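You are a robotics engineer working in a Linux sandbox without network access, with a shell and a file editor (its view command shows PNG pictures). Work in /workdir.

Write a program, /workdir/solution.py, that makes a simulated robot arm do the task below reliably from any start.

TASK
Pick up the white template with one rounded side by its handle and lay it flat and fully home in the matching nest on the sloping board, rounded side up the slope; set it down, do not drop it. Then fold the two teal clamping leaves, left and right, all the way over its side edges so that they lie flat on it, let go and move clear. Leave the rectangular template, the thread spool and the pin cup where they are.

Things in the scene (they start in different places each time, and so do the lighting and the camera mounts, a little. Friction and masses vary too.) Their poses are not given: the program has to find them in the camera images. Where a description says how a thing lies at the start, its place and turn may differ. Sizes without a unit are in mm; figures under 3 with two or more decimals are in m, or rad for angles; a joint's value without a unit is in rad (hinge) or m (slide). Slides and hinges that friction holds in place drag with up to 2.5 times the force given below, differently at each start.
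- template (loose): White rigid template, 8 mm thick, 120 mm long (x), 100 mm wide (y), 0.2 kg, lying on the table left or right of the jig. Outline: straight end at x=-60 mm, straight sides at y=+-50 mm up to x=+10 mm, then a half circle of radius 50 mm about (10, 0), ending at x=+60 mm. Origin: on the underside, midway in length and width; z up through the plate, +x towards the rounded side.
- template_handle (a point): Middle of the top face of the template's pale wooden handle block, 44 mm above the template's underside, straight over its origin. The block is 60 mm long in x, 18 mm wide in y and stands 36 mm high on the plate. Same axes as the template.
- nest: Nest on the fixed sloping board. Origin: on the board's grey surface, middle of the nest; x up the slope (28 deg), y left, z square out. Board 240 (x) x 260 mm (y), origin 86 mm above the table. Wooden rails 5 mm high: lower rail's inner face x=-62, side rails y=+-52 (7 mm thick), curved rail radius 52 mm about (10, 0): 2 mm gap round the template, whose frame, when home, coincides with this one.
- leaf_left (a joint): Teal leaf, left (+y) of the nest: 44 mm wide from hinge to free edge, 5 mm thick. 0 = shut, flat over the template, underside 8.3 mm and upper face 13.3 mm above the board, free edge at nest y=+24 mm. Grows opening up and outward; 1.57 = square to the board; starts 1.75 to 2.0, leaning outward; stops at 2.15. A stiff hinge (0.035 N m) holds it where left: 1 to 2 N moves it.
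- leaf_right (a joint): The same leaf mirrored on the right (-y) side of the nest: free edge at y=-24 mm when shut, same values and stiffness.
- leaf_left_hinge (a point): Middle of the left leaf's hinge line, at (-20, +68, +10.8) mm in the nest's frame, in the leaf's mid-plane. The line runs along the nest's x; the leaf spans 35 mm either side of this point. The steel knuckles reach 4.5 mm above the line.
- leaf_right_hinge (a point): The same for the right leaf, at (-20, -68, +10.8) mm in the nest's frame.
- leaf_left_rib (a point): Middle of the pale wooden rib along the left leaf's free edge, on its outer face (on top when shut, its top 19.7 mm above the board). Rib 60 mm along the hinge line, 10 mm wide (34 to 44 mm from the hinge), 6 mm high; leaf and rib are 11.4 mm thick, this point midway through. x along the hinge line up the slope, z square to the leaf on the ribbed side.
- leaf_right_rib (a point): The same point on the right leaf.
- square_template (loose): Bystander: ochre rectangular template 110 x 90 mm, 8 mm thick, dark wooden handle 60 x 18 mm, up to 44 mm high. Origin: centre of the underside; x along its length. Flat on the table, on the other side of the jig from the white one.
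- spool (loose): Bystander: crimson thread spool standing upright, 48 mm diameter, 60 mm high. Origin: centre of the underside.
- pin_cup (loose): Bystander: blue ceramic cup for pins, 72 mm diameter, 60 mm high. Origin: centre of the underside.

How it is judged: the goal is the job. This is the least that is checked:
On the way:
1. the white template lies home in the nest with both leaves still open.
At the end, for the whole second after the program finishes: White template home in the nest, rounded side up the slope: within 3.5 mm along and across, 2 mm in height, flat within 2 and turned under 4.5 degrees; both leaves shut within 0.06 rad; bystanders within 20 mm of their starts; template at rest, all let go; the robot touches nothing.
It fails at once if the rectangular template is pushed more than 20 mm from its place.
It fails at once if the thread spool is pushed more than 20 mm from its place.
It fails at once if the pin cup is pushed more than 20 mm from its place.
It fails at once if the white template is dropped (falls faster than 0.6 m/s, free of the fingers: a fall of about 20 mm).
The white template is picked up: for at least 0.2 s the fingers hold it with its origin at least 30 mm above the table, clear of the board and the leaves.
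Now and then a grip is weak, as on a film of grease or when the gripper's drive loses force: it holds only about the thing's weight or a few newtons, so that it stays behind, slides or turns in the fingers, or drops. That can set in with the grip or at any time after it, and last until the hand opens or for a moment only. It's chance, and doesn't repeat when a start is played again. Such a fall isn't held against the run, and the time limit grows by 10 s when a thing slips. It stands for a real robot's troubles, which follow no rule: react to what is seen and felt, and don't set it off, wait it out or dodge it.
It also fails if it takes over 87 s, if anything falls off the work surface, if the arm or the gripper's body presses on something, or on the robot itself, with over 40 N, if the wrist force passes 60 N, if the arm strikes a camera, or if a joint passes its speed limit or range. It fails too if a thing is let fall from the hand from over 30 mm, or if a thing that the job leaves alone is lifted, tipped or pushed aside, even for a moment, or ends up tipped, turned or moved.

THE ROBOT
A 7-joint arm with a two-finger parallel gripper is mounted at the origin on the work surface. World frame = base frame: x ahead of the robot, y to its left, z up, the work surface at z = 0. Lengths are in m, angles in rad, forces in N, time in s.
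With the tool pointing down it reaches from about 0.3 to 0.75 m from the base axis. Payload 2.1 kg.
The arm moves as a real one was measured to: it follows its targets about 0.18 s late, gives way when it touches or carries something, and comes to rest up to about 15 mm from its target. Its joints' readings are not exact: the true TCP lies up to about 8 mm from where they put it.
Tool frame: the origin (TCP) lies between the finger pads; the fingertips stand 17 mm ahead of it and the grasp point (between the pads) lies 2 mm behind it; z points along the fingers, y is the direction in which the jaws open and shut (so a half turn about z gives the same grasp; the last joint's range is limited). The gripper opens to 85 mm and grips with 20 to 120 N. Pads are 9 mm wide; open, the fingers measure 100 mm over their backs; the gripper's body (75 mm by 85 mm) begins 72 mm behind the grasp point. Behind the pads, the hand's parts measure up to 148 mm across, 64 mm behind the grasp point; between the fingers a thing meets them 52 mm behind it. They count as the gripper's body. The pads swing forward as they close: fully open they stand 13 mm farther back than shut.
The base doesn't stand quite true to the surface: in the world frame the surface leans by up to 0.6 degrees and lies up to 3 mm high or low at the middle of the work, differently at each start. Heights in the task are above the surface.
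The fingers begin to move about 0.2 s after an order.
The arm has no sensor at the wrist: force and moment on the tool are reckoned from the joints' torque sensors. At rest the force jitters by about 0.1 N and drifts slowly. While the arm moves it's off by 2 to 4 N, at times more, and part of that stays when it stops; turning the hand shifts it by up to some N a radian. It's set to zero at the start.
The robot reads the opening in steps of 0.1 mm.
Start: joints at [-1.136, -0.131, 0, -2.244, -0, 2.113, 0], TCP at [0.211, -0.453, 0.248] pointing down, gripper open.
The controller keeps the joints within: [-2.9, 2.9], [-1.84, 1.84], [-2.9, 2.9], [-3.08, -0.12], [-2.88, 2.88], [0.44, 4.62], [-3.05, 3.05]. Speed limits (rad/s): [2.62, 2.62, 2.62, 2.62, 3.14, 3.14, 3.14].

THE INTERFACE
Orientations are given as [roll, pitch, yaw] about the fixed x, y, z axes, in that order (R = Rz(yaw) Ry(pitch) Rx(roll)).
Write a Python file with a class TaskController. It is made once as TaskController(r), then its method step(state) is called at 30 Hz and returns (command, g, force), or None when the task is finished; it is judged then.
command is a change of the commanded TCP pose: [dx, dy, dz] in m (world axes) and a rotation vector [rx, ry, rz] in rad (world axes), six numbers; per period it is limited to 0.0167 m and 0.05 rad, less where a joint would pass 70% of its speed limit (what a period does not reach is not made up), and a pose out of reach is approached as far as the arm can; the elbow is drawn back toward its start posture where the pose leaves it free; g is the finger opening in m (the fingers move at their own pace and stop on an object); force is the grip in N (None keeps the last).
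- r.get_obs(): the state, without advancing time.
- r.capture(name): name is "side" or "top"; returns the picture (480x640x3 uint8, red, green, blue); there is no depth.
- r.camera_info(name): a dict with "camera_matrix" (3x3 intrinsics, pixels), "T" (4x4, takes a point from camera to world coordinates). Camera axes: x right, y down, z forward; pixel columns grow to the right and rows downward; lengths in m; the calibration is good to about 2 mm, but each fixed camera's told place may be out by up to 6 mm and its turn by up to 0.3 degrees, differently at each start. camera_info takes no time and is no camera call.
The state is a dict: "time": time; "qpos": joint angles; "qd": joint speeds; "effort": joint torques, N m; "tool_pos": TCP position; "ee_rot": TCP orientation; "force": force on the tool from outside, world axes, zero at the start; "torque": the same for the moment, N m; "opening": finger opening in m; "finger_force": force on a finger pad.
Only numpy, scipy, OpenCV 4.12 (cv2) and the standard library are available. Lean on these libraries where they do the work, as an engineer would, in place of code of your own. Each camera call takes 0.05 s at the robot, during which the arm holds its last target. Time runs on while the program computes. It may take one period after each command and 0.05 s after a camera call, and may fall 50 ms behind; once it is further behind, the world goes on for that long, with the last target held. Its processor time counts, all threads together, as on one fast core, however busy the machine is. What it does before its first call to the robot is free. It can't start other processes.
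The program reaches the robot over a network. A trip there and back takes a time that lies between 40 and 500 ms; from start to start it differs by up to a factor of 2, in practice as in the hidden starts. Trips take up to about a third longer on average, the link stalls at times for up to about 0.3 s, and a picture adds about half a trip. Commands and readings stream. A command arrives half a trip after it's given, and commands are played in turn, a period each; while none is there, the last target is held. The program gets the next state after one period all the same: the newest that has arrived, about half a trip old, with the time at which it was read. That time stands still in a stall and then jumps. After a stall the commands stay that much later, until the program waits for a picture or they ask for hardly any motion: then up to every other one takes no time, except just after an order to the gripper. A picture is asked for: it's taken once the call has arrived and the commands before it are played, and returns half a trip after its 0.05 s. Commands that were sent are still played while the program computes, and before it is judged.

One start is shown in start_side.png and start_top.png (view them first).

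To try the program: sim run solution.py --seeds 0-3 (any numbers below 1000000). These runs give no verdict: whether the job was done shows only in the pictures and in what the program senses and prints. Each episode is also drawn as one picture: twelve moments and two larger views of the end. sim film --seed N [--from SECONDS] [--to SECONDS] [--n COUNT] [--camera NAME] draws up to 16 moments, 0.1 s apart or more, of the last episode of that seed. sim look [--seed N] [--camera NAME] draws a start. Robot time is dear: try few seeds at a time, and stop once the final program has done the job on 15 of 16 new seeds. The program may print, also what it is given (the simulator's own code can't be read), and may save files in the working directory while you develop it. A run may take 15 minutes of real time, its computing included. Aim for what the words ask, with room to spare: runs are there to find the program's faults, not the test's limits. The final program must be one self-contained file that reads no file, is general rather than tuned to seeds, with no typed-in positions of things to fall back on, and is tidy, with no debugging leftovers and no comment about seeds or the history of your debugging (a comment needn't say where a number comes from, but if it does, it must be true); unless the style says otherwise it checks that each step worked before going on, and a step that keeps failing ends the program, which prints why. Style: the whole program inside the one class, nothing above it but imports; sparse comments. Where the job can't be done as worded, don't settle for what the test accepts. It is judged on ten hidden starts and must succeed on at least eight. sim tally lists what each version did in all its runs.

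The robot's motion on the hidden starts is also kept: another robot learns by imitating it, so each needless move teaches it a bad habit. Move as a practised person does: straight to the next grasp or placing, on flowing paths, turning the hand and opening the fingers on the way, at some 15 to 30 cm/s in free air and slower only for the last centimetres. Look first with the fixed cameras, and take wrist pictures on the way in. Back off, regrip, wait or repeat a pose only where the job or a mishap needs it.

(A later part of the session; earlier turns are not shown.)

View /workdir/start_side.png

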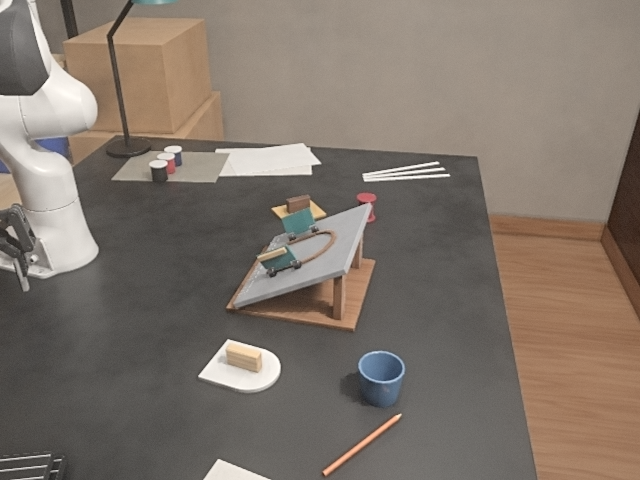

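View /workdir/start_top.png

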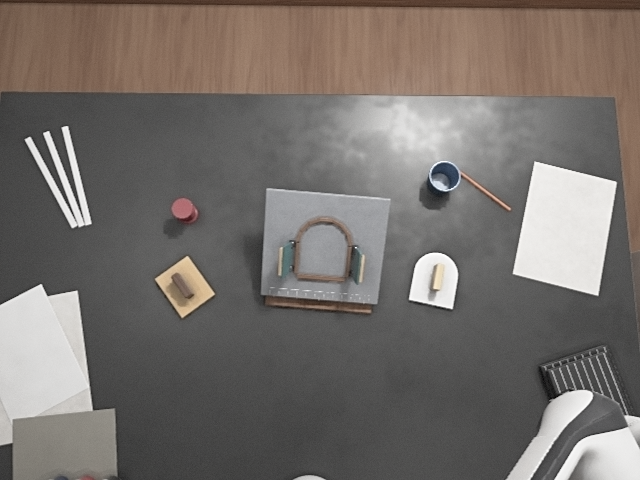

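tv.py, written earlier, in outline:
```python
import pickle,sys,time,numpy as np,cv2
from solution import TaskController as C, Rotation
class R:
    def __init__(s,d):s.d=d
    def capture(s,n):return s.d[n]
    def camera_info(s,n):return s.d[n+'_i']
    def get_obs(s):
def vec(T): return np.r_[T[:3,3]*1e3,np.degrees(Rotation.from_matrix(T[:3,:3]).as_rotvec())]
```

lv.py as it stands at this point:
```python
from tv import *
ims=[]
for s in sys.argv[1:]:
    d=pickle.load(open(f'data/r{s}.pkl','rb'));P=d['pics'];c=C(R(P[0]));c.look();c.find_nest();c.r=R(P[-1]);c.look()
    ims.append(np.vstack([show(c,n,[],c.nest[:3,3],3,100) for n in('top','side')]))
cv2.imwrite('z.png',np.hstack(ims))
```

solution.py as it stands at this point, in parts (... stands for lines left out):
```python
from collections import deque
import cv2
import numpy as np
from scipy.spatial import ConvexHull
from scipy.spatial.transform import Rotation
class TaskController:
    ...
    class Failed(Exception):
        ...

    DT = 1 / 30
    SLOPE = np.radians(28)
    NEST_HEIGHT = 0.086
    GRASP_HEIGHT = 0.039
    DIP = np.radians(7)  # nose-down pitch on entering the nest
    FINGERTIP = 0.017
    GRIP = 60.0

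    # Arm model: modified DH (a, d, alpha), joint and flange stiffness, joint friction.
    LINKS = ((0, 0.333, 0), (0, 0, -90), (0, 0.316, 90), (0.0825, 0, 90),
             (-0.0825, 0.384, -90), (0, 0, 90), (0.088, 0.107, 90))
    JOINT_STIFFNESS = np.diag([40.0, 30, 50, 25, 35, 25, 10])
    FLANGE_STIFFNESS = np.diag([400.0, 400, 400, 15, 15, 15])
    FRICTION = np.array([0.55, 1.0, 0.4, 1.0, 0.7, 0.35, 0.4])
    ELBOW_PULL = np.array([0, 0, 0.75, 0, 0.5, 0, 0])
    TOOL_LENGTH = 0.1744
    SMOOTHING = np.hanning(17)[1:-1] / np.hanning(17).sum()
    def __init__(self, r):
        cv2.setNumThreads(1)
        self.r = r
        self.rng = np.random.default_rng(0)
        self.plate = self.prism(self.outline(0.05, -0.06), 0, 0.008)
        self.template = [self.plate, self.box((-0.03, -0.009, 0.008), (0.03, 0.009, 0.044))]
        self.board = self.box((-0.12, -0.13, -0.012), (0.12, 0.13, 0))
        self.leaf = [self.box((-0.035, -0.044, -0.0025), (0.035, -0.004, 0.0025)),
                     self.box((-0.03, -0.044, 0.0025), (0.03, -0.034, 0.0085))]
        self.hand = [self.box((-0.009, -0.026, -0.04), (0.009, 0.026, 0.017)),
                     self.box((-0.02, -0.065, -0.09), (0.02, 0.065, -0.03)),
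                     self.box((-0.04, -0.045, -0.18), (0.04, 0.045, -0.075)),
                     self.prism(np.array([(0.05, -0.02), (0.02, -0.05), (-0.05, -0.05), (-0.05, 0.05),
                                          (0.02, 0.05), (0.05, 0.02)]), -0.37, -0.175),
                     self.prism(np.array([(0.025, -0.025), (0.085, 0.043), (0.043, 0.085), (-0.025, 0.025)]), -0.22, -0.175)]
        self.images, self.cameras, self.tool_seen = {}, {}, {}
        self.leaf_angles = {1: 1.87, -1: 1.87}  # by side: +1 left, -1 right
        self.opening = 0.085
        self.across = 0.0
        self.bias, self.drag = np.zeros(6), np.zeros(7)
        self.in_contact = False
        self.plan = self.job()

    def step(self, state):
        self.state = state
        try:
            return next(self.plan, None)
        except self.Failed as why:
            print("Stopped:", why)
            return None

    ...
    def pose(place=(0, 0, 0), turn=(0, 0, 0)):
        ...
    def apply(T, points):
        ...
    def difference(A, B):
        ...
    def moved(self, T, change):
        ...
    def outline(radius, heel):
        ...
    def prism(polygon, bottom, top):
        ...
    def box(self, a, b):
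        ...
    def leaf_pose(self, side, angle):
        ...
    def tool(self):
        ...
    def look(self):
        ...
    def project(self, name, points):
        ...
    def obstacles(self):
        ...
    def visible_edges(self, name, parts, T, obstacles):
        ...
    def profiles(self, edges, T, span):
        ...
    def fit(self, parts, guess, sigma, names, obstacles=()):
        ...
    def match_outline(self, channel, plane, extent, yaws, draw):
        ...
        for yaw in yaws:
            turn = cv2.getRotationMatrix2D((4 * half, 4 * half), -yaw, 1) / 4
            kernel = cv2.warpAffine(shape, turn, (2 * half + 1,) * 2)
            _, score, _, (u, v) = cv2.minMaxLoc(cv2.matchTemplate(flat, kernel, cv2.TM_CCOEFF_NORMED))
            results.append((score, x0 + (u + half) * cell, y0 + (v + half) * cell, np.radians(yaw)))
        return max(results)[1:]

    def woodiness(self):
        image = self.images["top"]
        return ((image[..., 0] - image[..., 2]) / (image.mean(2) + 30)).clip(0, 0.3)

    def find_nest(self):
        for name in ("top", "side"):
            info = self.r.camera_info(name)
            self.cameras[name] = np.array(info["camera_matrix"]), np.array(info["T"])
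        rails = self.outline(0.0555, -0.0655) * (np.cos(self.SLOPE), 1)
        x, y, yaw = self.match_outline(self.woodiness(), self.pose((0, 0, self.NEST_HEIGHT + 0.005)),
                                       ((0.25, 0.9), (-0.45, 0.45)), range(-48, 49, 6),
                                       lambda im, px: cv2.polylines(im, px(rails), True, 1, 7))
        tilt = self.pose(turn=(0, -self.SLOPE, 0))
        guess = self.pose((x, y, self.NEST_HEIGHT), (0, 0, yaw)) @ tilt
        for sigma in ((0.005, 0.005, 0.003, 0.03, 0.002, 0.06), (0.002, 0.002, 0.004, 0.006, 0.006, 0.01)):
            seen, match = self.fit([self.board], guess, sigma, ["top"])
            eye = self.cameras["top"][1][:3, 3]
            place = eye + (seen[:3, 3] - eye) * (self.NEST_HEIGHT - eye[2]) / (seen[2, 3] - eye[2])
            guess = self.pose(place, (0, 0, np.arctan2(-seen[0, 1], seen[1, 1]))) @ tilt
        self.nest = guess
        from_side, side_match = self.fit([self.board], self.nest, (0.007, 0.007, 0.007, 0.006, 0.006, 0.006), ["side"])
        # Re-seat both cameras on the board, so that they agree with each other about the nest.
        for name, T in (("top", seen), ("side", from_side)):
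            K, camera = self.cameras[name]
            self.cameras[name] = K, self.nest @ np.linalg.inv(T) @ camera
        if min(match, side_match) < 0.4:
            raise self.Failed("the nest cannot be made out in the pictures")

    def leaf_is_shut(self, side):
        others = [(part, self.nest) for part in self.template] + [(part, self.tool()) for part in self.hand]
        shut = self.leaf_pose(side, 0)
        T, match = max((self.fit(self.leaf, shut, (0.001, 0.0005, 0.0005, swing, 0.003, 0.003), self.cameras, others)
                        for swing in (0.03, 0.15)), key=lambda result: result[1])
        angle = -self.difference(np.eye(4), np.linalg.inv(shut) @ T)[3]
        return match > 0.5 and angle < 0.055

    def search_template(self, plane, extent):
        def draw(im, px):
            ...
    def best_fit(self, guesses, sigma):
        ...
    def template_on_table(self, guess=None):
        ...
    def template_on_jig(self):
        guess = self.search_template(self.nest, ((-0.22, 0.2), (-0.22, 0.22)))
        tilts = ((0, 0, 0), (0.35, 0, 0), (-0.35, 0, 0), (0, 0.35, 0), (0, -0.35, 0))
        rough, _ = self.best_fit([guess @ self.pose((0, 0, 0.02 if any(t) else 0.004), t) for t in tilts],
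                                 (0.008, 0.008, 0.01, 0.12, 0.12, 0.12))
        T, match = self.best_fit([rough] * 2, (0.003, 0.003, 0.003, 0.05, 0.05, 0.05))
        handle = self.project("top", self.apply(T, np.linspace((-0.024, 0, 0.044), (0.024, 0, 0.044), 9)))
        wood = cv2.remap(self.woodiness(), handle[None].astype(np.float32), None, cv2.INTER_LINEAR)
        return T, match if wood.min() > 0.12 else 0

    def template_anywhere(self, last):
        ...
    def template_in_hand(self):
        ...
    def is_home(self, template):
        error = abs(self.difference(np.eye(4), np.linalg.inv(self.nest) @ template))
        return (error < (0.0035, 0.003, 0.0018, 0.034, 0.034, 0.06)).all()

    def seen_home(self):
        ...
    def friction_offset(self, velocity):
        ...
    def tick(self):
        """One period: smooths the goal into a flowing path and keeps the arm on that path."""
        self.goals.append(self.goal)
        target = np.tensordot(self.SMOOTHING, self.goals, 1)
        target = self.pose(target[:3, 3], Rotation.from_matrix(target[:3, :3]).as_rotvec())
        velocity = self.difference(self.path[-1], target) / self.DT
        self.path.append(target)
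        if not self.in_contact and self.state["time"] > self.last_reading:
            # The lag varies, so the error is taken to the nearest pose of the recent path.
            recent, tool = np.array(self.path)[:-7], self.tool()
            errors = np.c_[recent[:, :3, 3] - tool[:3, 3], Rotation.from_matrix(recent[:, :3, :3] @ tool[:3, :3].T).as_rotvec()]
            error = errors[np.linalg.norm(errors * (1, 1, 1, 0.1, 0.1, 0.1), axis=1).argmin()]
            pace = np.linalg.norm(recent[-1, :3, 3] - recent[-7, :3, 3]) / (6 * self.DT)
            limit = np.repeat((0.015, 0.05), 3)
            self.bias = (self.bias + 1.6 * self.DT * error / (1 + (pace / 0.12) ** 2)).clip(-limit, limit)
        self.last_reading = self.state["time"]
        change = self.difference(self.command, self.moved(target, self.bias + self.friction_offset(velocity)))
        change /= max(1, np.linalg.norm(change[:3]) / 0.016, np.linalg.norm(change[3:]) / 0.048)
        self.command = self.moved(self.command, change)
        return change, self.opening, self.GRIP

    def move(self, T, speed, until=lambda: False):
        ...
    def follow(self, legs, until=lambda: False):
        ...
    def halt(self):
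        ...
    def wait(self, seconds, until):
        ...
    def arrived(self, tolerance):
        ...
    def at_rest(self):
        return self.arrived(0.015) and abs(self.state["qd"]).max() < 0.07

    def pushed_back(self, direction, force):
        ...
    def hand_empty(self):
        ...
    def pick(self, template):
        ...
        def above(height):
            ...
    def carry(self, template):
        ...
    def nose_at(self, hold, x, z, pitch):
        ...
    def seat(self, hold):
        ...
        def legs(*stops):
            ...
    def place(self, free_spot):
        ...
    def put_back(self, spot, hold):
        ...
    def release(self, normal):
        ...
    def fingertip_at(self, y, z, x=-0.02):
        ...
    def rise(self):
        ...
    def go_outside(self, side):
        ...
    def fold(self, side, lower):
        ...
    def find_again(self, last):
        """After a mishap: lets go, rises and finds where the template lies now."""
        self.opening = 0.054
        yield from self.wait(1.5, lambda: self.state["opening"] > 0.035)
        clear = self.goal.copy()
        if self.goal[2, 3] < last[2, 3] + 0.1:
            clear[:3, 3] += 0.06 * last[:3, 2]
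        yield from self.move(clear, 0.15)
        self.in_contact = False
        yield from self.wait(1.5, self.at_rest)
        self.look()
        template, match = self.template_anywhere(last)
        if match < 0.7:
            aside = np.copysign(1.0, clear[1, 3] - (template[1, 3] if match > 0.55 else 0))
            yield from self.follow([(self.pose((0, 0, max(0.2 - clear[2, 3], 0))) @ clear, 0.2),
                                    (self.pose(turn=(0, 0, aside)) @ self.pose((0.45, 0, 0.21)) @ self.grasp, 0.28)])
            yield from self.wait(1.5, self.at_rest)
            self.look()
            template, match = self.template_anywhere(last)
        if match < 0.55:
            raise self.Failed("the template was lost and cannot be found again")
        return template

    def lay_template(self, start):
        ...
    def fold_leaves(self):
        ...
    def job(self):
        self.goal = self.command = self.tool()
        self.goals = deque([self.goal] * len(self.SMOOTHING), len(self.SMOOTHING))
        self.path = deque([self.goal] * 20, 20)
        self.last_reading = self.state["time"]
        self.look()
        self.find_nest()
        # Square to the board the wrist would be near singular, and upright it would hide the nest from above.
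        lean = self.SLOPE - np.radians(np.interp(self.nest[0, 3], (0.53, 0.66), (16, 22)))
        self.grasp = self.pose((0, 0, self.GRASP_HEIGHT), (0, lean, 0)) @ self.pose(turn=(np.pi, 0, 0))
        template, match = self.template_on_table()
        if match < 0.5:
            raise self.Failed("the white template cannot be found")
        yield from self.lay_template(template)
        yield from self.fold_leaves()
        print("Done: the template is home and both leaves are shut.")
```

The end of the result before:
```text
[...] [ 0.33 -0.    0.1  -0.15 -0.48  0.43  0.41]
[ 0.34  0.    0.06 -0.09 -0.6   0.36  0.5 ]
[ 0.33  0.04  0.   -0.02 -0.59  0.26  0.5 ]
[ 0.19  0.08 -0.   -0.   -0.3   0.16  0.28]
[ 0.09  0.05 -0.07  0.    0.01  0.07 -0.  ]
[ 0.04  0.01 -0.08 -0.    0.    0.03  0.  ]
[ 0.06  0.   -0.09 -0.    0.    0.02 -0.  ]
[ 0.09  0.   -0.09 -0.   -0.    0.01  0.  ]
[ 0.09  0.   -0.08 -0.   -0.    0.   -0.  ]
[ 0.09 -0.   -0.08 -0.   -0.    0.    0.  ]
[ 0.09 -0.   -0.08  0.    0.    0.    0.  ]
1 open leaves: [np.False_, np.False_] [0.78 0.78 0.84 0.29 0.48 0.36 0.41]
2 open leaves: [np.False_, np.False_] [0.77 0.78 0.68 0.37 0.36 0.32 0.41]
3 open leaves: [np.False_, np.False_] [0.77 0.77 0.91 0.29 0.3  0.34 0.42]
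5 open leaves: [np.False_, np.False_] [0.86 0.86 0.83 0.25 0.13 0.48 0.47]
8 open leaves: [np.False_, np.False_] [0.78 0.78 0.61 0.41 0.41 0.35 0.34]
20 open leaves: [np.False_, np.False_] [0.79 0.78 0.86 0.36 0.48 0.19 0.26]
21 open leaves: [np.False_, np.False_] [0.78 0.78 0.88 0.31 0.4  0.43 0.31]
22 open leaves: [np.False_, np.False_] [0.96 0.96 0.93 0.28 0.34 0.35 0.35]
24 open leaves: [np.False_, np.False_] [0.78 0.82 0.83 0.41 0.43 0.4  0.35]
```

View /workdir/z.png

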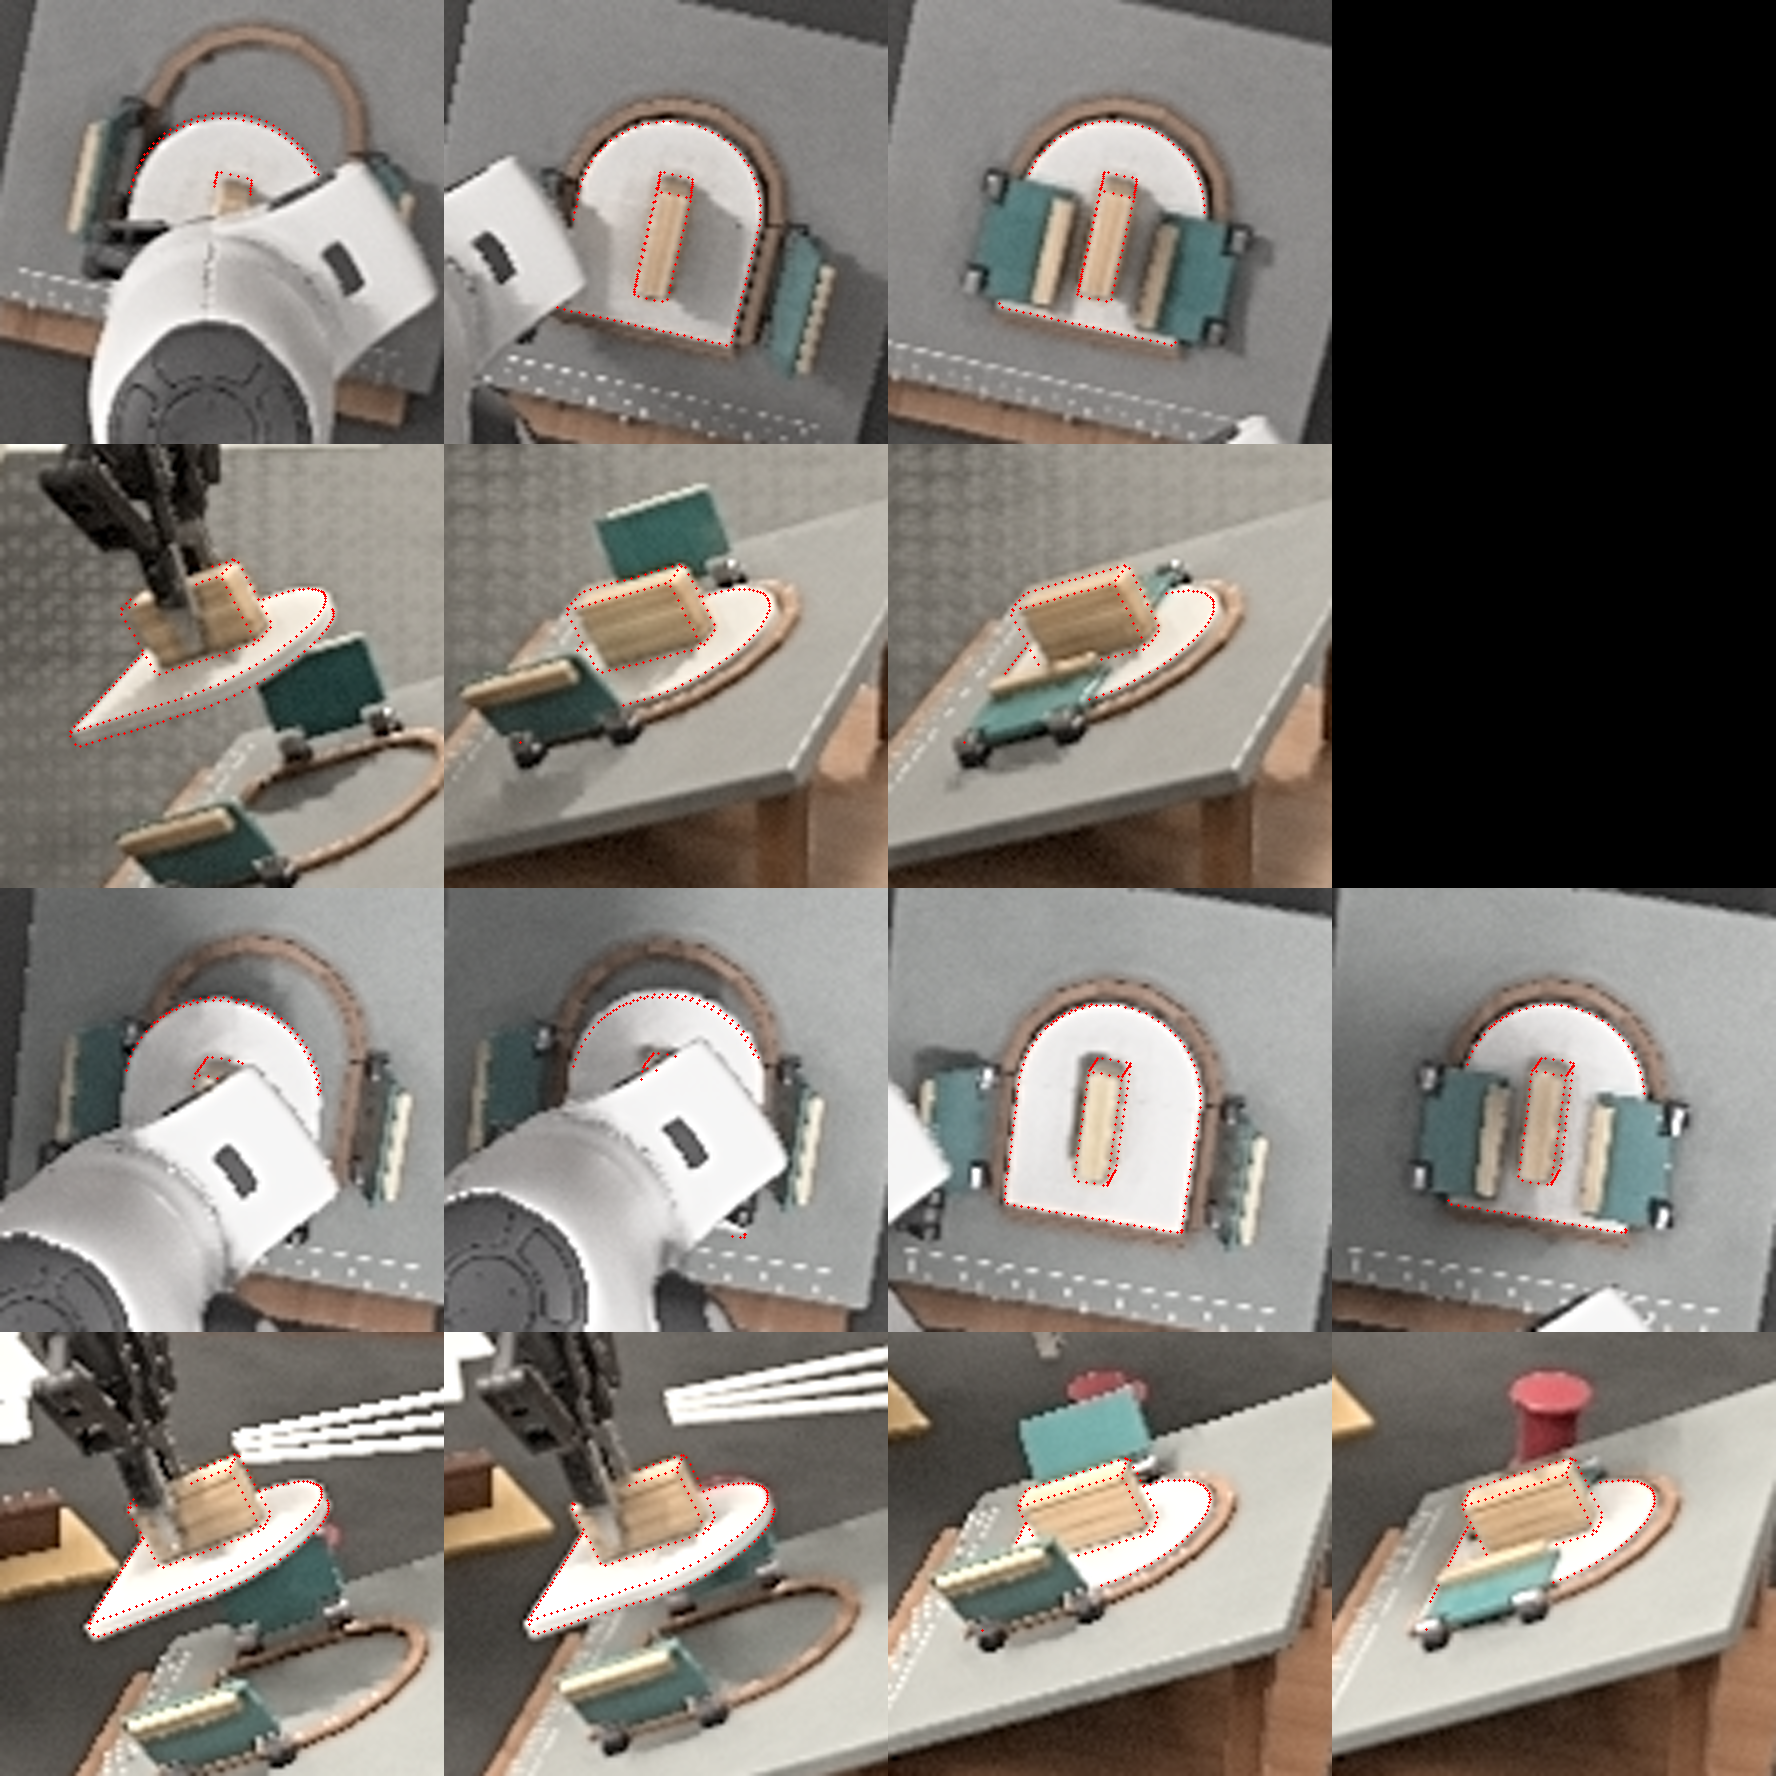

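```bash
cd /workdir; python - <<'E'
s=open('solution.py').read()
def rep(a,b):
    global s
    assert a in s,a
    s=s.replace(a,b)
rep("""    def woodiness(self):
        image = self.images["top"]
        return ((image[..., 0] - image[..., 2]) / (image.mean(2) + 30)).clip(0, 0.3)
""","""    def tint(self, colour):
        image = self.images["top"]
        return (image @ np.float32(colour) / (image.mean(2) + 30)).clip(0, 0.3)

    def tint_along(self, colour, T, a, b):
        pixels = self.project("top", self.apply(T, np.linspace(a, b, 9)))
        return cv2.remap(self.tint(colour), pixels[None].astype(np.float32), None, cv2.INTER_LINEAR)
""")
rep("self.match_outline(self.woodiness(),","self.match_outline(self.tint(self.WOOD),")
rep("""        handle = self.project("top", self.apply(T, np.linspace((-0.024, 0, 0.044), (0.024, 0, 0.044), 9)))
        wood = cv2.remap(self.woodiness(), handle[None].astype(np.float32), None, cv2.INTER_LINEAR)
        return T, match if wood.min() > 0.12 else 0
""","""        handle = self.tint_along(self.WOOD, T, (-0.024, 0, 0.044), (0.024, 0, 0.044))
        return T, (match if handle.min() > 0.1 else 0)
""")
rep("    GRIP = 60.0\n","    GRIP = 60.0\n    WOOD, TEAL = (1, 0, -1), (-1, 1, 0)\n")
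rep("""        return match > 0.5 and angle < 0.055
""","""        face = self.tint_along(self.TEAL, shut, (-0.025, -0.025, 0.0025), (0.025, -0.025, 0.0025))
        return match > 0.4 and angle < 0.055 and np.median(face) > 0.04
""")
rep("""        error = abs(self.difference(np.eye(4), np.linalg.inv(self.nest) @ template))
        return (error < (0.0035, 0.003, 0.0018, 0.034, 0.034, 0.06)).all()""","""        error = self.difference(np.eye(4), np.linalg.inv(self.nest) @ template)
        return error[2] < 0.0018 and (abs(error) < (0.0035, 0.003, 0.003, 0.034, 0.034, 0.06)).all()""")
rep("""        if match < 0.7:
            aside = np.copysign(1.0, clear[1, 3] - (template[1, 3] if match > 0.55 else 0))
""","""        if match < 0.56:
            aside = np.copysign(1.0, clear[1, 3])
""")
rep("""        if match < 0.55:
            raise""","""        if match < 0.56:
            raise""")
rep("""    def step(self, state):
        self.state = state
""","""    def step(self, state):
        self.previous, self.state = self.state or state, state
""")
rep("        self.opening = 0.085\n","        self.state = self.previous = None\n        self.opening = 0.085\n")
rep("""self.state["time"] > self.last_reading:""","""self.state["time"] > self.previous["time"]:""")
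rep("""        self.last_reading = self.state["time"]
        change""","        change")
rep("""        self.last_reading = self.state["time"]
""","")
rep("""        return self.arrived(0.015) and abs(self.state["qd"]).max() < 0.07""","""        travel = np.linalg.norm(self.state["tool_pos"] - self.previous["tool_pos"])
        return self.arrived(0.015) and travel < 0.025 * (self.state["time"] - self.previous["time"])""")
open('solution.py','w').write(s)
E
python - <<'E'
from tv import *
for s in (1,2,3,4,5,7,8,9,10,11,20,21,22,23,24,119):
    d=pickle.load(open(f'data/r{s}.pkl','rb'));P=d['pics'];c=C(R(P[0]));c.look();c.find_nest();o=[]
    for p in P[-2:]:
        c.r=R(p);c.look()
        o+=[(bool(c.leaf_is_shut(k)),round(float(np.median(c.tint_along(c.TEAL,c.leaf_pose(k,0),(-0.025, -0.025, 0.0025), (0.025, -0.025, 0.0025)))),2)) for k in(1,-1)]
    print(s,o)
E
cat solution.py; awk 'length>120' solution.py | wc -l
```

```text
1 [(False, 0.0), (False, 0.0), (True, 0.2), (True, 0.21)]
2 [(False, 0.0), (False, 0.0), (True, 0.24), (True, 0.23)]
3 [(False, 0.0), (False, 0.0), (True, 0.23), (True, 0.22)]
4 [(False, 0.0), (False, 0.0), (True, 0.17), (True, 0.11)]
5 [(False, 0.0), (False, 0.0), (True, 0.23), (True, 0.23)]
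7 [(False, 0.0), (False, 0.0), (True, 0.21), (True, 0.21)]
8 [(False, 0.0), (False, 0.0), (True, 0.2), (True, 0.17)]
9 [(False, 0.0), (False, 0.0), (True, 0.24), (True, 0.21)]
10 [(False, 0.0), (False, 0.0), (True, 0.13), (True, 0.17)]
11 [(False, 0.0), (False, 0.0), (True, 0.2), (True, 0.19)]
20 [(False, 0.0), (False, 0.0), (True, 0.21), (True, 0.19)]
21 [(False, 0.0), (False, 0.0), (True, 0.19), (True, 0.18)]
22 [(False, 0.0), (False, 0.0), (True, 0.22), (True, 0.21)]
23 [(False, 0.0), (False, 0.0), (True, 0.22), (True, 0.24)]
24 [(False, 0.0), (False, 0.0), (True, 0.2), (True, 0.15)]
119 [(False, 0.0), (False, 0.0), (True, 0.16), (True, 0.2)]
from collections import deque

import cv2
import numpy as np
from scipy.spatial import ConvexHull
from scipy.spatial.transform import Rotation


class TaskController:
    """Lays the white template in its nest, nose first, then folds both leaves over it."""

    class Failed(Exception):
        pass

    DT = 1 / 30
    SLOPE = np.radians(28)
    NEST_HEIGHT = 0.086
    GRASP_HEIGHT = 0.039
    DIP = np.radians(7)  # nose-down pitch on entering the nest
    FINGERTIP = 0.017
    GRIP = 60.0
    WOOD, TEAL = (1, 0, -1), (-1, 1, 0)

    # Arm model: modified DH (a, d, alpha), joint and flange stiffness, joint friction.
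    LINKS = ((0, 0.333, 0), (0, 0, -90), (0, 0.316, 90), (0.0825, 0, 90),
             (-0.0825, 0.384, -90), (0, 0, 90), (0.088, 0.107, 90))
    JOINT_STIFFNESS = np.diag([40.0, 30, 50, 25, 35, 25, 10])
    FLANGE_STIFFNESS = np.diag([400.0, 400, 400, 15, 15, 15])
    FRICTION = np.array([0.55, 1.0, 0.4, 1.0, 0.7, 0.35, 0.4])
    ELBOW_PULL = np.array([0, 0, 0.75, 0, 0.5, 0, 0])
    TOOL_LENGTH = 0.1744
    SMOOTHING = np.hanning(17)[1:-1] / np.hanning(17).sum()

    def __init__(self, r):
        cv2.setNumThreads(1)
        self.r = r
        self.rng = np.random.default_rng(0)
        self.plate = self.prism(self.outline(0.05, -0.06), 0, 0.008)
        self.template = [self.plate, self.box((-0.03, -0.009, 0.008), (0.03, 0.009, 0.044))]
        self.board = self.box((-0.12, -0.13, -0.012), (0.12, 0.13, 0))
        self.leaf = [self.box((-0.035, -0.044, -0.0025), (0.035, -0.004, 0.0025)),
                     self.box((-0.03, -0.044, 0.0025), (0.03, -0.034, 0.0085))]
        self.hand = [self.box((-0.009, -0.026, -0.04), (0.009, 0.026, 0.017)),
                     self.box((-0.02, -0.065, -0.09), (0.02, 0.065, -0.03)),
                     self.box((-0.04, -0.045, -0.18), (0.04, 0.045, -0.075)),
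                     self.prism(np.array([(0.05, -0.02), (0.02, -0.05), (-0.05, -0.05), (-0.05, 0.05),
                                          (0.02, 0.05), (0.05, 0.02)]), -0.37, -0.175),
                     self.prism(np.array([(0.025, -0.025), (0.085, 0.043), (0.043, 0.085), (-0.025, 0.025)]), -0.22, -0.175)]
        self.images, self.cameras, self.tool_seen = {}, {}, {}
        self.leaf_angles = {1: 1.87, -1: 1.87}  # by side: +1 left, -1 right
        self.state = self.previous = None
        self.opening = 0.085
        self.across = 0.0
        self.bias, self.drag = np.zeros(6), np.zeros(7)
        self.in_contact = False
        self.plan = self.job()

    def step(self, state):
        self.previous, self.state = self.state or state, state
        try:
            return next(self.plan, None)
        except self.Failed as why:
            print("Stopped:", why)
            return None

    # ---- geometry ----

    @staticmethod
    def pose(place=(0, 0, 0), turn=(0, 0, 0)):
        T = np.eye(4)
        T[:3, :3] = Rotation.from_rotvec(turn).as_matrix()
        T[:3, 3] = place
        return T

    @staticmethod
    def apply(T, points):
        return points @ T[:3, :3].T + T[:3, 3]

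    @staticmethod
    def difference(A, B):
        """The shift and turn, in world axes, that take pose A to pose B."""
        return np.r_[B[:3, 3] - A[:3, 3], Rotation.from_matrix(B[:3, :3] @ A[:3, :3].T).as_rotvec()]

    def moved(self, T, change):
        result = self.pose(turn=change[3:]) @ T
        result[:3, 3] = T[:3, 3] + change[:3]
        return result

    @staticmethod
    def outline(radius, heel):
        arc = np.linspace(-np.pi / 2, np.pi / 2, 21)
        return np.vstack([(heel, -radius), np.c_[0.01 + radius * np.cos(arc), radius * np.sin(arc)], (heel, radius)])

    @staticmethod
    def prism(polygon, bottom, top):
        """A convex solid: points along its edges, their directions, and its face planes."""
        low, high = (np.c_[polygon, np.full(len(polygon), z)] for z in (bottom, top))
        edges = [edge for ring in (low, high) for edge in zip(ring, np.roll(ring, -1, 0))]
        edges += [(low[i], high[i]) for i in (range(4) if len(polygon) == 4 else (0, -1))]
        points, directions = [], []
        for a, b in edges:
            length = np.linalg.norm(b - a)
            n = max(1, round(length / (0.004 if length < 0.15 else 0.008)))
            points.append(a + np.outer((np.arange(n) + 0.5) / n, b - a))
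            directions.append(np.tile((b - a) / length, (n, 1)))
        planes = np.unique(ConvexHull(np.vstack([low, high])).equations.round(7), axis=0)
        return np.vstack(points), np.vstack(directions), planes

    def box(self, a, b):
        return self.prism(np.array([(a[0], a[1]), (b[0], a[1]), (b[0], b[1]), (a[0], b[1])]), a[2], b[2])

    def leaf_pose(self, side, angle):
        hinge = self.pose((-0.02, side * 0.068, 0.0108), (0, 0, 0 if side > 0 else np.pi))
        return self.nest @ hinge @ self.pose(turn=(-angle, 0, 0))

    def tool(self):
        return self.pose(self.state["tool_pos"], Rotation.from_euler("xyz", self.state["ee_rot"]).as_rotvec())

    # ---- vision ----

    def look(self):
        for name in ("top", "side"):
            self.images[name] = self.r.capture(name).astype(np.float32)
            self.state = self.r.get_obs()
            self.tool_seen[name] = self.tool()

    def project(self, name, points):
        K, T = self.cameras[name]
        p = (points - T[:3, 3]) @ T[:3, :3] @ K.T
        return p[:, :2] / p[:, 2:]

    def obstacles(self):
        things = [(self.board, self.nest)] + [(part, self.tool()) for part in self.hand]
        return things + [(part, self.leaf_pose(*leaf)) for leaf in self.leaf_angles.items() for part in self.leaf]

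    def visible_edges(self, name, parts, T, obstacles):
        points, directions = (np.vstack([part[i] for part in parts]) for i in (0, 1))
        for (_, _, planes), S in [(part, T) for part in parts] + obstacles:
            start = self.apply(np.linalg.inv(S) @ T, points)
            ray = self.apply(np.linalg.inv(S), self.cameras[name][1][:3, 3]) - start
            rate = ray / np.linalg.norm(ray, axis=1, keepdims=True) @ planes[:, :3].T + 1e-12
            reach = -(start @ planes[:, :3].T + planes[:, 3]) / rate
            inside = np.where(rate > 0, reach, np.inf).min(1) - np.where(rate < 0, reach, 0).max(1).clip(0)
            points, directions = points[inside < 3e-4], directions[inside < 3e-4]
        return points, directions

    def profiles(self, edges, T, span):
        """Edge strength across each model edge, and how the edge shifts (px) with a small move of T."""
        offsets = np.arange(-span - 0.5, span + 0.6, 0.25)
        strengths, shifts = [], []
        for name, (points, directions) in edges.items():
            if not len(points):
                continue
            pixels = self.project(name, self.apply(T, points))
            along = self.project(name, self.apply(T, points + 1e-4 * directions)) - pixels
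            normals = along[:, ::-1] * (-1, 1) / np.linalg.norm(along, axis=1, keepdims=True)
            slope = np.stack([((self.project(name, self.apply(T, points + 1e-4 * axis)) - pixels) * normals).sum(1)
                              for axis in np.eye(3)], 1) / 1e-4
            shifts.append(np.c_[slope, np.cross(points, slope)])
            grid = pixels[:, None] + offsets[:, None] * normals[:, None]
            tangents = normals[:, None, ::-1] * (-1, 1)
            colours = sum(cv2.remap(self.images[name], (grid + k * tangents).astype(np.float32), None, cv2.INTER_CUBIC)
                          for k in (-1, 0, 1)) / 3
            light = (colours.clip(0) / 255) ** 2.2  # edges are unbiased in linear light
            gain = 116 / (light.mean((1, 2))[:, None] + 0.01) ** 0.55
            strengths.append(gain * np.linalg.norm(light[:, 4:] - light[:, :-4], axis=2))
        if not strengths:
            return np.zeros((1, len(offsets) - 4), np.float32), np.zeros((1, 6))
        return np.vstack(strengths), np.vstack(shifts)

    def fit(self, parts, guess, sigma, names, obstacles=()):
        """Fits a solid's edges to the pictures; returns its pose and the share of its edges that match."""
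        sigma = np.array(sigma)
        edges = {name: self.visible_edges(name, parts, guess, list(obstacles)) for name in names}
        span = 20
        strength, shifts = self.profiles(edges, guess, span)
        strength = np.sqrt(strength.clip(0, 60))
        strength -= cv2.GaussianBlur(strength, (0, 1), 12, sigmaY=0.01)
        rows = np.arange(len(strength)) * strength.shape[1]
        moves = self.rng.normal(size=(2500, 6)) * sigma
        for blur, spread in ((4, 0.3), (3, 0.15), (2, 0.07), (1, 0)):
            table = cv2.GaussianBlur(strength, (0, 1), blur, sigmaY=0.01).ravel()
            columns = ((moves @ shifts.T + span) * 4 + 0.5).clip(0, 8 * span).astype(int)
            score = table[rows + columns].sum(1) - ((moves / sigma) ** 2).sum(1)
            best = moves[np.argsort(-score)[:15]]
            moves = np.repeat(best, 60, 0) + self.rng.normal(size=(900, 6)) * sigma * spread
        move = best[0]
        offsets = np.arange(-2, 2.1, 0.25)
        for i in range(4):
            T = guess @ self.pose(move[:3], move[3:])
            if i == 0:
                edges = {name: self.visible_edges(name, parts, T, list(obstacles)) for name in names}
            strength, shifts = self.profiles(edges, T, 2)
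            peaks = (strength >= cv2.dilate(strength, np.ones((1, 5)))) & (abs(offsets) < 2)
            peaks = peaks * strength * np.exp(-offsets ** 2 / 2)
            found = offsets[peaks.argmax(1)]
            change = np.zeros(6)
            for _ in range(5):
                weight = (peaks.max(1) / 30).clip(0, 1) / (1 + ((found - shifts @ change) / 0.5) ** 2)
                change = np.linalg.solve(shifts.T * weight @ shifts + np.diag(sigma ** -2),
                                         shifts.T @ (weight * found) - move / sigma ** 2)
            move = move + change
        match = (abs(found - shifts @ change) < 0.6) & (peaks.max(1) > 8)
        return guess @ self.pose(move[:3], move[3:]), match.sum() / max(len(match), 60)

    def match_outline(self, channel, plane, extent, yaws, draw):
        """Best (x, y, yaw) of a drawn shape in the top picture, rectified to a plane."""
        K, T = self.cameras["top"]
        cell, half = 0.004, 21
        (x0, x1), (y0, y1) = extent
        grid = np.array([(cell, 0, x0), (0, cell, y0), (0, 0, 0), (0, 0, 1)])
        flat = cv2.warpPerspective(channel, K @ (np.linalg.inv(T) @ plane)[:3] @ grid,
                                   (round((x1 - x0) / cell), round((y1 - y0) / cell)), flags=cv2.INTER_LINEAR | cv2.WARP_INVERSE_MAP)
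        shape = np.zeros((8 * half + 1,) * 2, np.float32)
        draw(shape, lambda polygon: [np.round(4 * (polygon / cell + half)).astype(np.int32)])
        shape = cv2.GaussianBlur(shape, (0, 0), 2)
        results = []
        for yaw in yaws:
            turn = cv2.getRotationMatrix2D((4 * half, 4 * half), -yaw, 1) / 4
            kernel = cv2.warpAffine(shape, turn, (2 * half + 1,) * 2)
            _, score, _, (u, v) = cv2.minMaxLoc(cv2.matchTemplate(flat, kernel, cv2.TM_CCOEFF_NORMED))
            results.append((score, x0 + (u + half) * cell, y0 + (v + half) * cell, np.radians(yaw)))
        return max(results)[1:]

    def tint(self, colour):
        image = self.images["top"]
        return (image @ np.float32(colour) / (image.mean(2) + 30)).clip(0, 0.3)

    def tint_along(self, colour, T, a, b):
        pixels = self.project("top", self.apply(T, np.linspace(a, b, 9)))
        return cv2.remap(self.tint(colour), pixels[None].astype(np.float32), None, cv2.INTER_LINEAR)

    def find_nest(self):
        for name in ("top", "side"):
            info = self.r.camera_info(name)
            self.cameras[name] = np.array(info["camera_matrix"]), np.array(info["T"])
        rails = self.outline(0.0555, -0.0655) * (np.cos(self.SLOPE), 1)
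        x, y, yaw = self.match_outline(self.tint(self.WOOD), self.pose((0, 0, self.NEST_HEIGHT + 0.005)),
                                       ((0.25, 0.9), (-0.45, 0.45)), range(-48, 49, 6),
                                       lambda im, px: cv2.polylines(im, px(rails), True, 1, 7))
        tilt = self.pose(turn=(0, -self.SLOPE, 0))
        guess = self.pose((x, y, self.NEST_HEIGHT), (0, 0, yaw)) @ tilt
        for sigma in ((0.005, 0.005, 0.003, 0.03, 0.002, 0.06), (0.002, 0.002, 0.004, 0.006, 0.006, 0.01)):
            seen, match = self.fit([self.board], guess, sigma, ["top"])
            eye = self.cameras["top"][1][:3, 3]
            place = eye + (seen[:3, 3] - eye) * (self.NEST_HEIGHT - eye[2]) / (seen[2, 3] - eye[2])
            guess = self.pose(place, (0, 0, np.arctan2(-seen[0, 1], seen[1, 1]))) @ tilt
        self.nest = guess
        from_side, side_match = self.fit([self.board], self.nest, (0.007, 0.007, 0.007, 0.006, 0.006, 0.006), ["side"])
        # Re-seat both cameras on the board, so that they agree with each other about the nest.
        for name, T in (("top", seen), ("side", from_side)):
            K, camera = self.cameras[name]
            self.cameras[name] = K, self.nest @ np.linalg.inv(T) @ camera
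        if min(match, side_match) < 0.4:
            raise self.Failed("the nest cannot be made out in the pictures")

    def leaf_is_shut(self, side):
        others = [(part, self.nest) for part in self.template] + [(part, self.tool()) for part in self.hand]
        shut = self.leaf_pose(side, 0)
        T, match = max((self.fit(self.leaf, shut, (0.001, 0.0005, 0.0005, swing, 0.003, 0.003), self.cameras, others)
                        for swing in (0.03, 0.15)), key=lambda result: result[1])
        angle = -self.difference(np.eye(4), np.linalg.inv(shut) @ T)[3]
        face = self.tint_along(self.TEAL, shut, (-0.025, -0.025, 0.0025), (0.025, -0.025, 0.0025))
        return match > 0.4 and angle < 0.055 and np.median(face) > 0.04

    def search_template(self, plane, extent):
        def draw(im, px):
            cv2.fillPoly(im, px(self.outline(0.05, -0.06)), 1)
< truncated lines 285-349 >
...      """How far the command must lead the arm to overcome joint friction."""
        q = self.state["qpos"]
        T, axes, origins = np.eye(4), [], []
        for (a, d, alpha), angle in zip(self.LINKS, q):
            T = T @ self.pose((a, 0, 0), (np.radians(alpha), 0, 0)) @ self.pose((0, 0, d), (0, 0, angle))
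            axes.append(T[:3, 2])
            origins.append(T[:3, 3])
        flange, J = (np.c_[np.cross(axes, T[:3, 3] + reach * T[:3, 2] - origins), axes].T for reach in (0, self.TOOL_LENGTH))
        pull = -self.ELBOW_PULL * q
        speeds = pull + np.linalg.pinv(J) @ (velocity - J @ pull)
        self.drag = (self.drag + (speeds * self.DT / 0.002).clip(-0.3, 0.3)).clip(-1, 1)
        stiffness = self.JOINT_STIFFNESS + flange.T @ self.FLANGE_STIFFNESS @ flange
        return J @ np.linalg.solve(stiffness, self.FRICTION * self.drag)

    def tick(self):
        """One period: smooths the goal into a flowing path and keeps the arm on that path."""
        self.goals.append(self.goal)
        target = np.tensordot(self.SMOOTHING, self.goals, 1)
        target = self.pose(target[:3, 3], Rotation.from_matrix(target[:3, :3]).as_rotvec())
        velocity = self.difference(self.path[-1], target) / self.DT
        self.path.append(target)
        if not self.in_contact and self.state["time"] > self.previous["time"]:
            # The lag varies, so the error is taken to the nearest pose of the recent path.
            recent, tool = np.array(self.path)[:-7], self.tool()
            errors = np.c_[recent[:, :3, 3] - tool[:3, 3], Rotation.from_matrix(recent[:, :3, :3] @ tool[:3, :3].T).as_rotvec()]
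            error = errors[np.linalg.norm(errors * (1, 1, 1, 0.1, 0.1, 0.1), axis=1).argmin()]
            pace = np.linalg.norm(recent[-1, :3, 3] - recent[-7, :3, 3]) / (6 * self.DT)
            limit = np.repeat((0.015, 0.05), 3)
            self.bias = (self.bias + 1.6 * self.DT * error / (1 + (pace / 0.12) ** 2)).clip(-limit, limit)
        change = self.difference(self.command, self.moved(target, self.bias + self.friction_offset(velocity)))
        change /= max(1, np.linalg.norm(change[:3]) / 0.016, np.linalg.norm(change[3:]) / 0.048)
        self.command = self.moved(self.command, change)
        return change, self.opening, self.GRIP

    def move(self, T, speed, until=lambda: False):
        """Heads for T and blends into whatever follows; halts and returns True once `until` holds."""
        start, change = self.goal, self.difference(self.goal, T)
        steps = max(1, round(max(np.linalg.norm(change[:3]) / speed, np.linalg.norm(change[3:]) / 0.9) / self.DT))
        for i in range(1, steps + 1):
            if until():
                self.halt()
                return True
            self.goal = self.moved(start, change * i / steps)
            yield self.tick()
        return False

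    def follow(self, legs, until=lambda: False):
        for T, speed in legs:
            if (yield from self.move(T, speed, until)):
                return True
        return False

    def halt(self):
        self.goal = self.path[-1]
        self.goals.extend([self.goal] * len(self.SMOOTHING))

    def wait(self, seconds, until):
        for _ in range(round(seconds / self.DT)):
            if until():
                return True
            yield self.tick()
        return False

    def arrived(self, tolerance):
        return np.linalg.norm(self.state["tool_pos"] - self.goal[:3, 3]) < tolerance

    def at_rest(self):
        travel = np.linalg.norm(self.state["tool_pos"] - self.previous["tool_pos"])
        return self.arrived(0.015) and travel < 0.025 * (self.state["time"] - self.previous["time"])

    def pushed_back(self, direction, force):
        before = self.state["force"] @ direction
        return lambda: self.state["force"] @ direction - before > force

    def hand_empty(self):
        return self.state["opening"] < 0.008

    # ---- the job ----

    def pick(self, template):
        """Grips the handle; False if the fingers did not close on it."""
        def above(height):
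            return template @ self.pose((0, 0, height)) @ self.grasp

        if template[2, 2] < 0.6 or template[0, 0] < -0.75:
            raise self.Failed("the template lies so that its handle cannot be gripped")
        self.opening = 0.054
        way = self.goal[:3, 3] - above(0.07)[:3, 3]
        if np.linalg.norm(way[:2]) > 0.1:
            via = self.moved(above(0.07), 0.06 / np.linalg.norm(way[:2]) * self.difference(above(0.07), self.goal))
            via[2, 3] = max(via[2, 3], 0.175)
            yield from self.move(via, 0.28)
        yield from self.move(above(0.07), 0.2)
        yield from self.move(above(0.03), 0.12)
        blocked = self.pushed_back(template[:3, 2], 12)
        yield from self.move(above(0), 0.06, blocked)
        yield from self.wait(1.2, lambda: self.arrived(0.005) or blocked())
        if (self.state["tool_pos"] - above(0)[:3, 3]) @ template[:3, 2] > 0.014:
            return False
        self.in_contact, self.opening = True, 0.0
        yield from self.wait(1.5, lambda: self.hand_empty() or self.state["opening"] < 0.024 and self.state["finger_force"] > 30)
        self.in_contact = False
        return 0.01 < self.state["opening"] < 0.024 and self.state["finger_force"] > 15

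    def carry(self, template):
        """Lifts the template over the leaves to above the nest; False if it was lost on the way."""
        hover = self.nest @ self.pose((-0.008, 0, 0.085), (0, -0.04, 0))
        x, y, _ = self.apply(np.linalg.inv(self.nest), template[:3, 3] + (0, 0, 0.15))
        if abs(y) > 0.16 or template[2, 3] < 0.02:
            lifted = self.pose((0, 0, 0.08)) @ template
            beside = self.moved(lifted, 0.45 * self.difference(lifted, hover))
            beside[:3, 3] = self.apply(self.nest, np.array((np.clip(x, -0.06, 0), np.clip(y, -0.22, 0.22), 0.09)))
            legs = [(self.pose((0, 0, 0.015)) @ template, 0.1), (lifted, 0.2), (beside, 0.25), (hover, 0.25)]
        else:
            height = self.apply(np.linalg.inv(self.nest), template[:3, 3])[2]
            legs = [(self.pose(self.nest[:3, 2] * max(0.085 - height, 0.03)) @ template, 0.12), (hover, 0.15)]
        if not (yield from self.follow([(T @ self.grasp, speed) for T, speed in legs], self.hand_empty)):
            yield from self.wait(1.5, lambda: self.at_rest() or self.hand_empty())
        return not self.hand_empty()

    def nose_at(self, hold, x, z, pitch):
        return self.nest @ self.pose((x, 0, z), (0, pitch, 0)) @ self.pose((-0.06, 0, 0)) @ hold

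    def seat(self, hold):
        """Nose down into the nest, forward until the curved rail centres it, then heel down; True if it sank home."""
        def legs(*stops):
            return [(self.nose_at(hold, x, z, pitch), speed) for x, z, pitch, speed in stops]

        normal, dip = self.nest[:3, 2], self.DIP
        jammed = self.pushed_back(normal, 22)
        yield from self.follow(legs((0.053, 0.04, dip, 0.12), (0.053, 0.018, dip, 0.07), (0.054, 0.002, dip, 0.04)),
                               lambda: jammed() or self.hand_empty())
        if self.hand_empty():
            return False
        pressed = self.pushed_back(normal, 7)
        self.in_contact = True
        yield from self.follow(legs((0.057, -0.002, dip, 0.03), (0.066, -0.002, dip, 0.025),
                                    (0.063, -0.003, 0, 0.02), (0.06, -0.005, 0, 0.02)), jammed)
        yield from self.wait(0.4, jammed)
        yield from self.follow(legs((0.06, -0.025, 0, 0.02)), pressed)
        return (self.state["tool_pos"] - self.nose_at(hold, 0.06, 0, 0)[:3, 3]) @ normal < 0.0028

    def place(self, free_spot):
        """Sets the template down in the nest and lets go of it; False if a slip prevented that."""
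        for attempt in range(3):
            hold = self.template_in_hand()
            if self.hand_empty():
                return False
            if not -0.1 < self.difference(self.grasp, hold)[4] < 0.35:
                print("The template has turned in the fingers more than the wrist can make up for.")
                break
            self.across = hold[1, 3]  # the jaws centre the handle, so this is the arm's own error across the nest
            seated = yield from self.seat(hold)
            if self.hand_empty():
                return False
            if seated:
                yield from self.release(self.nest[:3, 2])
                return True
            print("The template did not sink into the nest.")
            yield from self.move(self.nose_at(hold, 0.055, 0.07, 0), 0.1)
            self.in_contact = False
            yield from self.wait(1.5, self.at_rest)
        yield from self.put_back(free_spot, hold)
        return False

    def put_back(self, spot, hold):
        height = (self.goal @ np.linalg.inv(hold))[2, 3]
        legs = [(self.pose((0, 0, 0.18 - height)) @ self.goal, 0.15)]
        legs += [(self.pose((0, 0, z)) @ spot @ hold, speed) for z, speed in ((0.17, 0.25), (0.06, 0.2), (0.025, 0.08))]
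        if (yield from self.follow(legs, self.hand_empty)):
            return
        self.in_contact = True
        yield from self.move(self.pose((0, 0, -0.035)) @ spot @ hold, 0.03, self.pushed_back(spot[:3, 2], 8))
        yield from self.release(spot[:3, 2])

    def release(self, normal):
        self.opening = 0.042
        slack = (self.state["tool_pos"] - self.goal[:3, 3]) @ normal
        yield from self.move(self.pose(normal * np.clip(slack - 0.002, 0, 0.02)) @ self.goal, 0.05)
        if not (yield from self.wait(2, lambda: self.state["opening"] > 0.028)):
            raise self.Failed("the fingers do not open")

    def fingertip_at(self, y, z, x=-0.02):
        T = self.nest @ self.pose((x, y + self.across, z))
        T[:3, :3] = T[:3, :3] @ self.grasp[:3, :3]
        return T @ self.pose((0, 0, -self.FINGERTIP))

    def rise(self):
        """Up from where the fingers really are, and a little outward, so that they drag no leaf along."""
        x, y, z = self.apply(np.linalg.inv(self.nest) @ self.tool(), np.array((0, 0, self.FINGERTIP)))
        y = 1.1 * (y - self.across)
        if z < 0.06:
            yield from self.follow([(self.fingertip_at(y, z, x), 0.15), (self.fingertip_at(y, 0.066, x), 0.15)])
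        self.in_contact = False

    def go_outside(self, side):
        """Takes the fingertips up over the handle and the leaf, shutting them on the way."""
        yield from self.rise()
        yield from self.move(self.fingertip_at(side * 0.045, 0.078), 0.2)
        self.opening = 0.0
        yield from self.move(self.fingertip_at(side * 0.112, 0.074), 0.2)

    def fold(self, side, lower):
        """Takes the shut fingertips along the rib's arc and presses on until the leaf is felt to stop."""
        sweep = ((0.114, 0.04, 0.12), (0.095, 0.043, 0.1), (0.072, 0.047, 0.1), (0.051, 0.045, 0.09),
                 (0.037, 0.037, 0.07), (0.032, 0.027, 0.045))
        yield from self.follow([(self.fingertip_at(side * y, z - lower), speed) for y, z, speed in sweep[:3]])
        pressed = self.pushed_back(self.nest[:3, 2], 8)
        self.in_contact = True
        yield from self.follow([(self.fingertip_at(side * y, z - lower), speed) for y, z, speed in sweep[3:]])
        return (yield from self.move(self.fingertip_at(side * 0.031, -0.015), 0.03, pressed))

    def find_again(self, last):
        """After a mishap: lets go, rises and finds where the template lies now."""
        self.opening = 0.054
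        yield from self.wait(1.5, lambda: self.state["opening"] > 0.035)
        clear = self.goal.copy()
        if self.goal[2, 3] < last[2, 3] + 0.1:
            clear[:3, 3] += 0.06 * last[:3, 2]
        yield from self.move(clear, 0.15)
        self.in_contact = False
        yield from self.wait(1.5, self.at_rest)
        self.look()
        template, match = self.template_anywhere(last)
        if match < 0.56:
            aside = np.copysign(1.0, clear[1, 3])
            yield from self.follow([(self.pose((0, 0, max(0.2 - clear[2, 3], 0))) @ clear, 0.2),
                                    (self.pose(turn=(0, 0, aside)) @ self.pose((0.45, 0, 0.21)) @ self.grasp, 0.28)])
            yield from self.wait(1.5, self.at_rest)
            self.look()
            template, match = self.template_anywhere(last)
        if match < 0.56:
            raise self.Failed("the template was lost and cannot be found again")
        return template

    def lay_template(self, start):
        template = start
        for _ in range(4):
            if (yield from self.pick(template)) and (yield from self.carry(template)):
                if (yield from self.place(start)):
                    yield from self.go_outside(1)
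                    yield from self.wait(0.8, lambda: self.arrived(0.012))
                    if self.seen_home():
                        return
                template = start if self.goal[2, 3] < self.NEST_HEIGHT else self.nest
            print("The template slipped or is not home: looking for it again.")
            template = yield from self.find_again(template)
            if self.is_home(template):
                yield from self.go_outside(1)
                return
        raise self.Failed("the template could not be laid home in the nest")

    def fold_leaves(self):
        sides = [1, -1]
        for attempt in range(3):
            for side in sides:
                if attempt or side < 0:
                    yield from self.go_outside(side)
                if (yield from self.fold(side, 0.005 * attempt)):
                    self.leaf_angles[side] = 0
            yield from self.rise()
            yield from self.move(self.fingertip_at(sides[-1] * 0.033, 0.14, -0.08), 0.22)
            yield from self.wait(1.5, self.at_rest)
            if not self.seen_home():
                raise self.Failed("the template is no longer seen home in the nest")
            sides = [side for side in (-1, 1) if self.leaf_angles[side] or not self.leaf_is_shut(side)]
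            if not sides:
                return
            print("A leaf is not shut yet.")
        raise self.Failed("a leaf does not shut")

    def job(self):
        self.goal = self.command = self.tool()
        self.goals = deque([self.goal] * len(self.SMOOTHING), len(self.SMOOTHING))
        self.path = deque([self.goal] * 20, 20)
        self.look()
        self.find_nest()
        # Square to the board the wrist would be near singular, and upright it would hide the nest from above.
        lean = self.SLOPE - np.radians(np.interp(self.nest[0, 3], (0.53, 0.66), (16, 22)))
        self.grasp = self.pose((0, 0, self.GRASP_HEIGHT), (0, lean, 0)) @ self.pose(turn=(np.pi, 0, 0))
        template, match = self.template_on_table()
        if match < 0.5:
            raise self.Failed("the white template cannot be found")
        yield from self.lay_template(template)
        yield from self.fold_leaves()
        print("Done: the template is home and both leaves are shut.")
6
```

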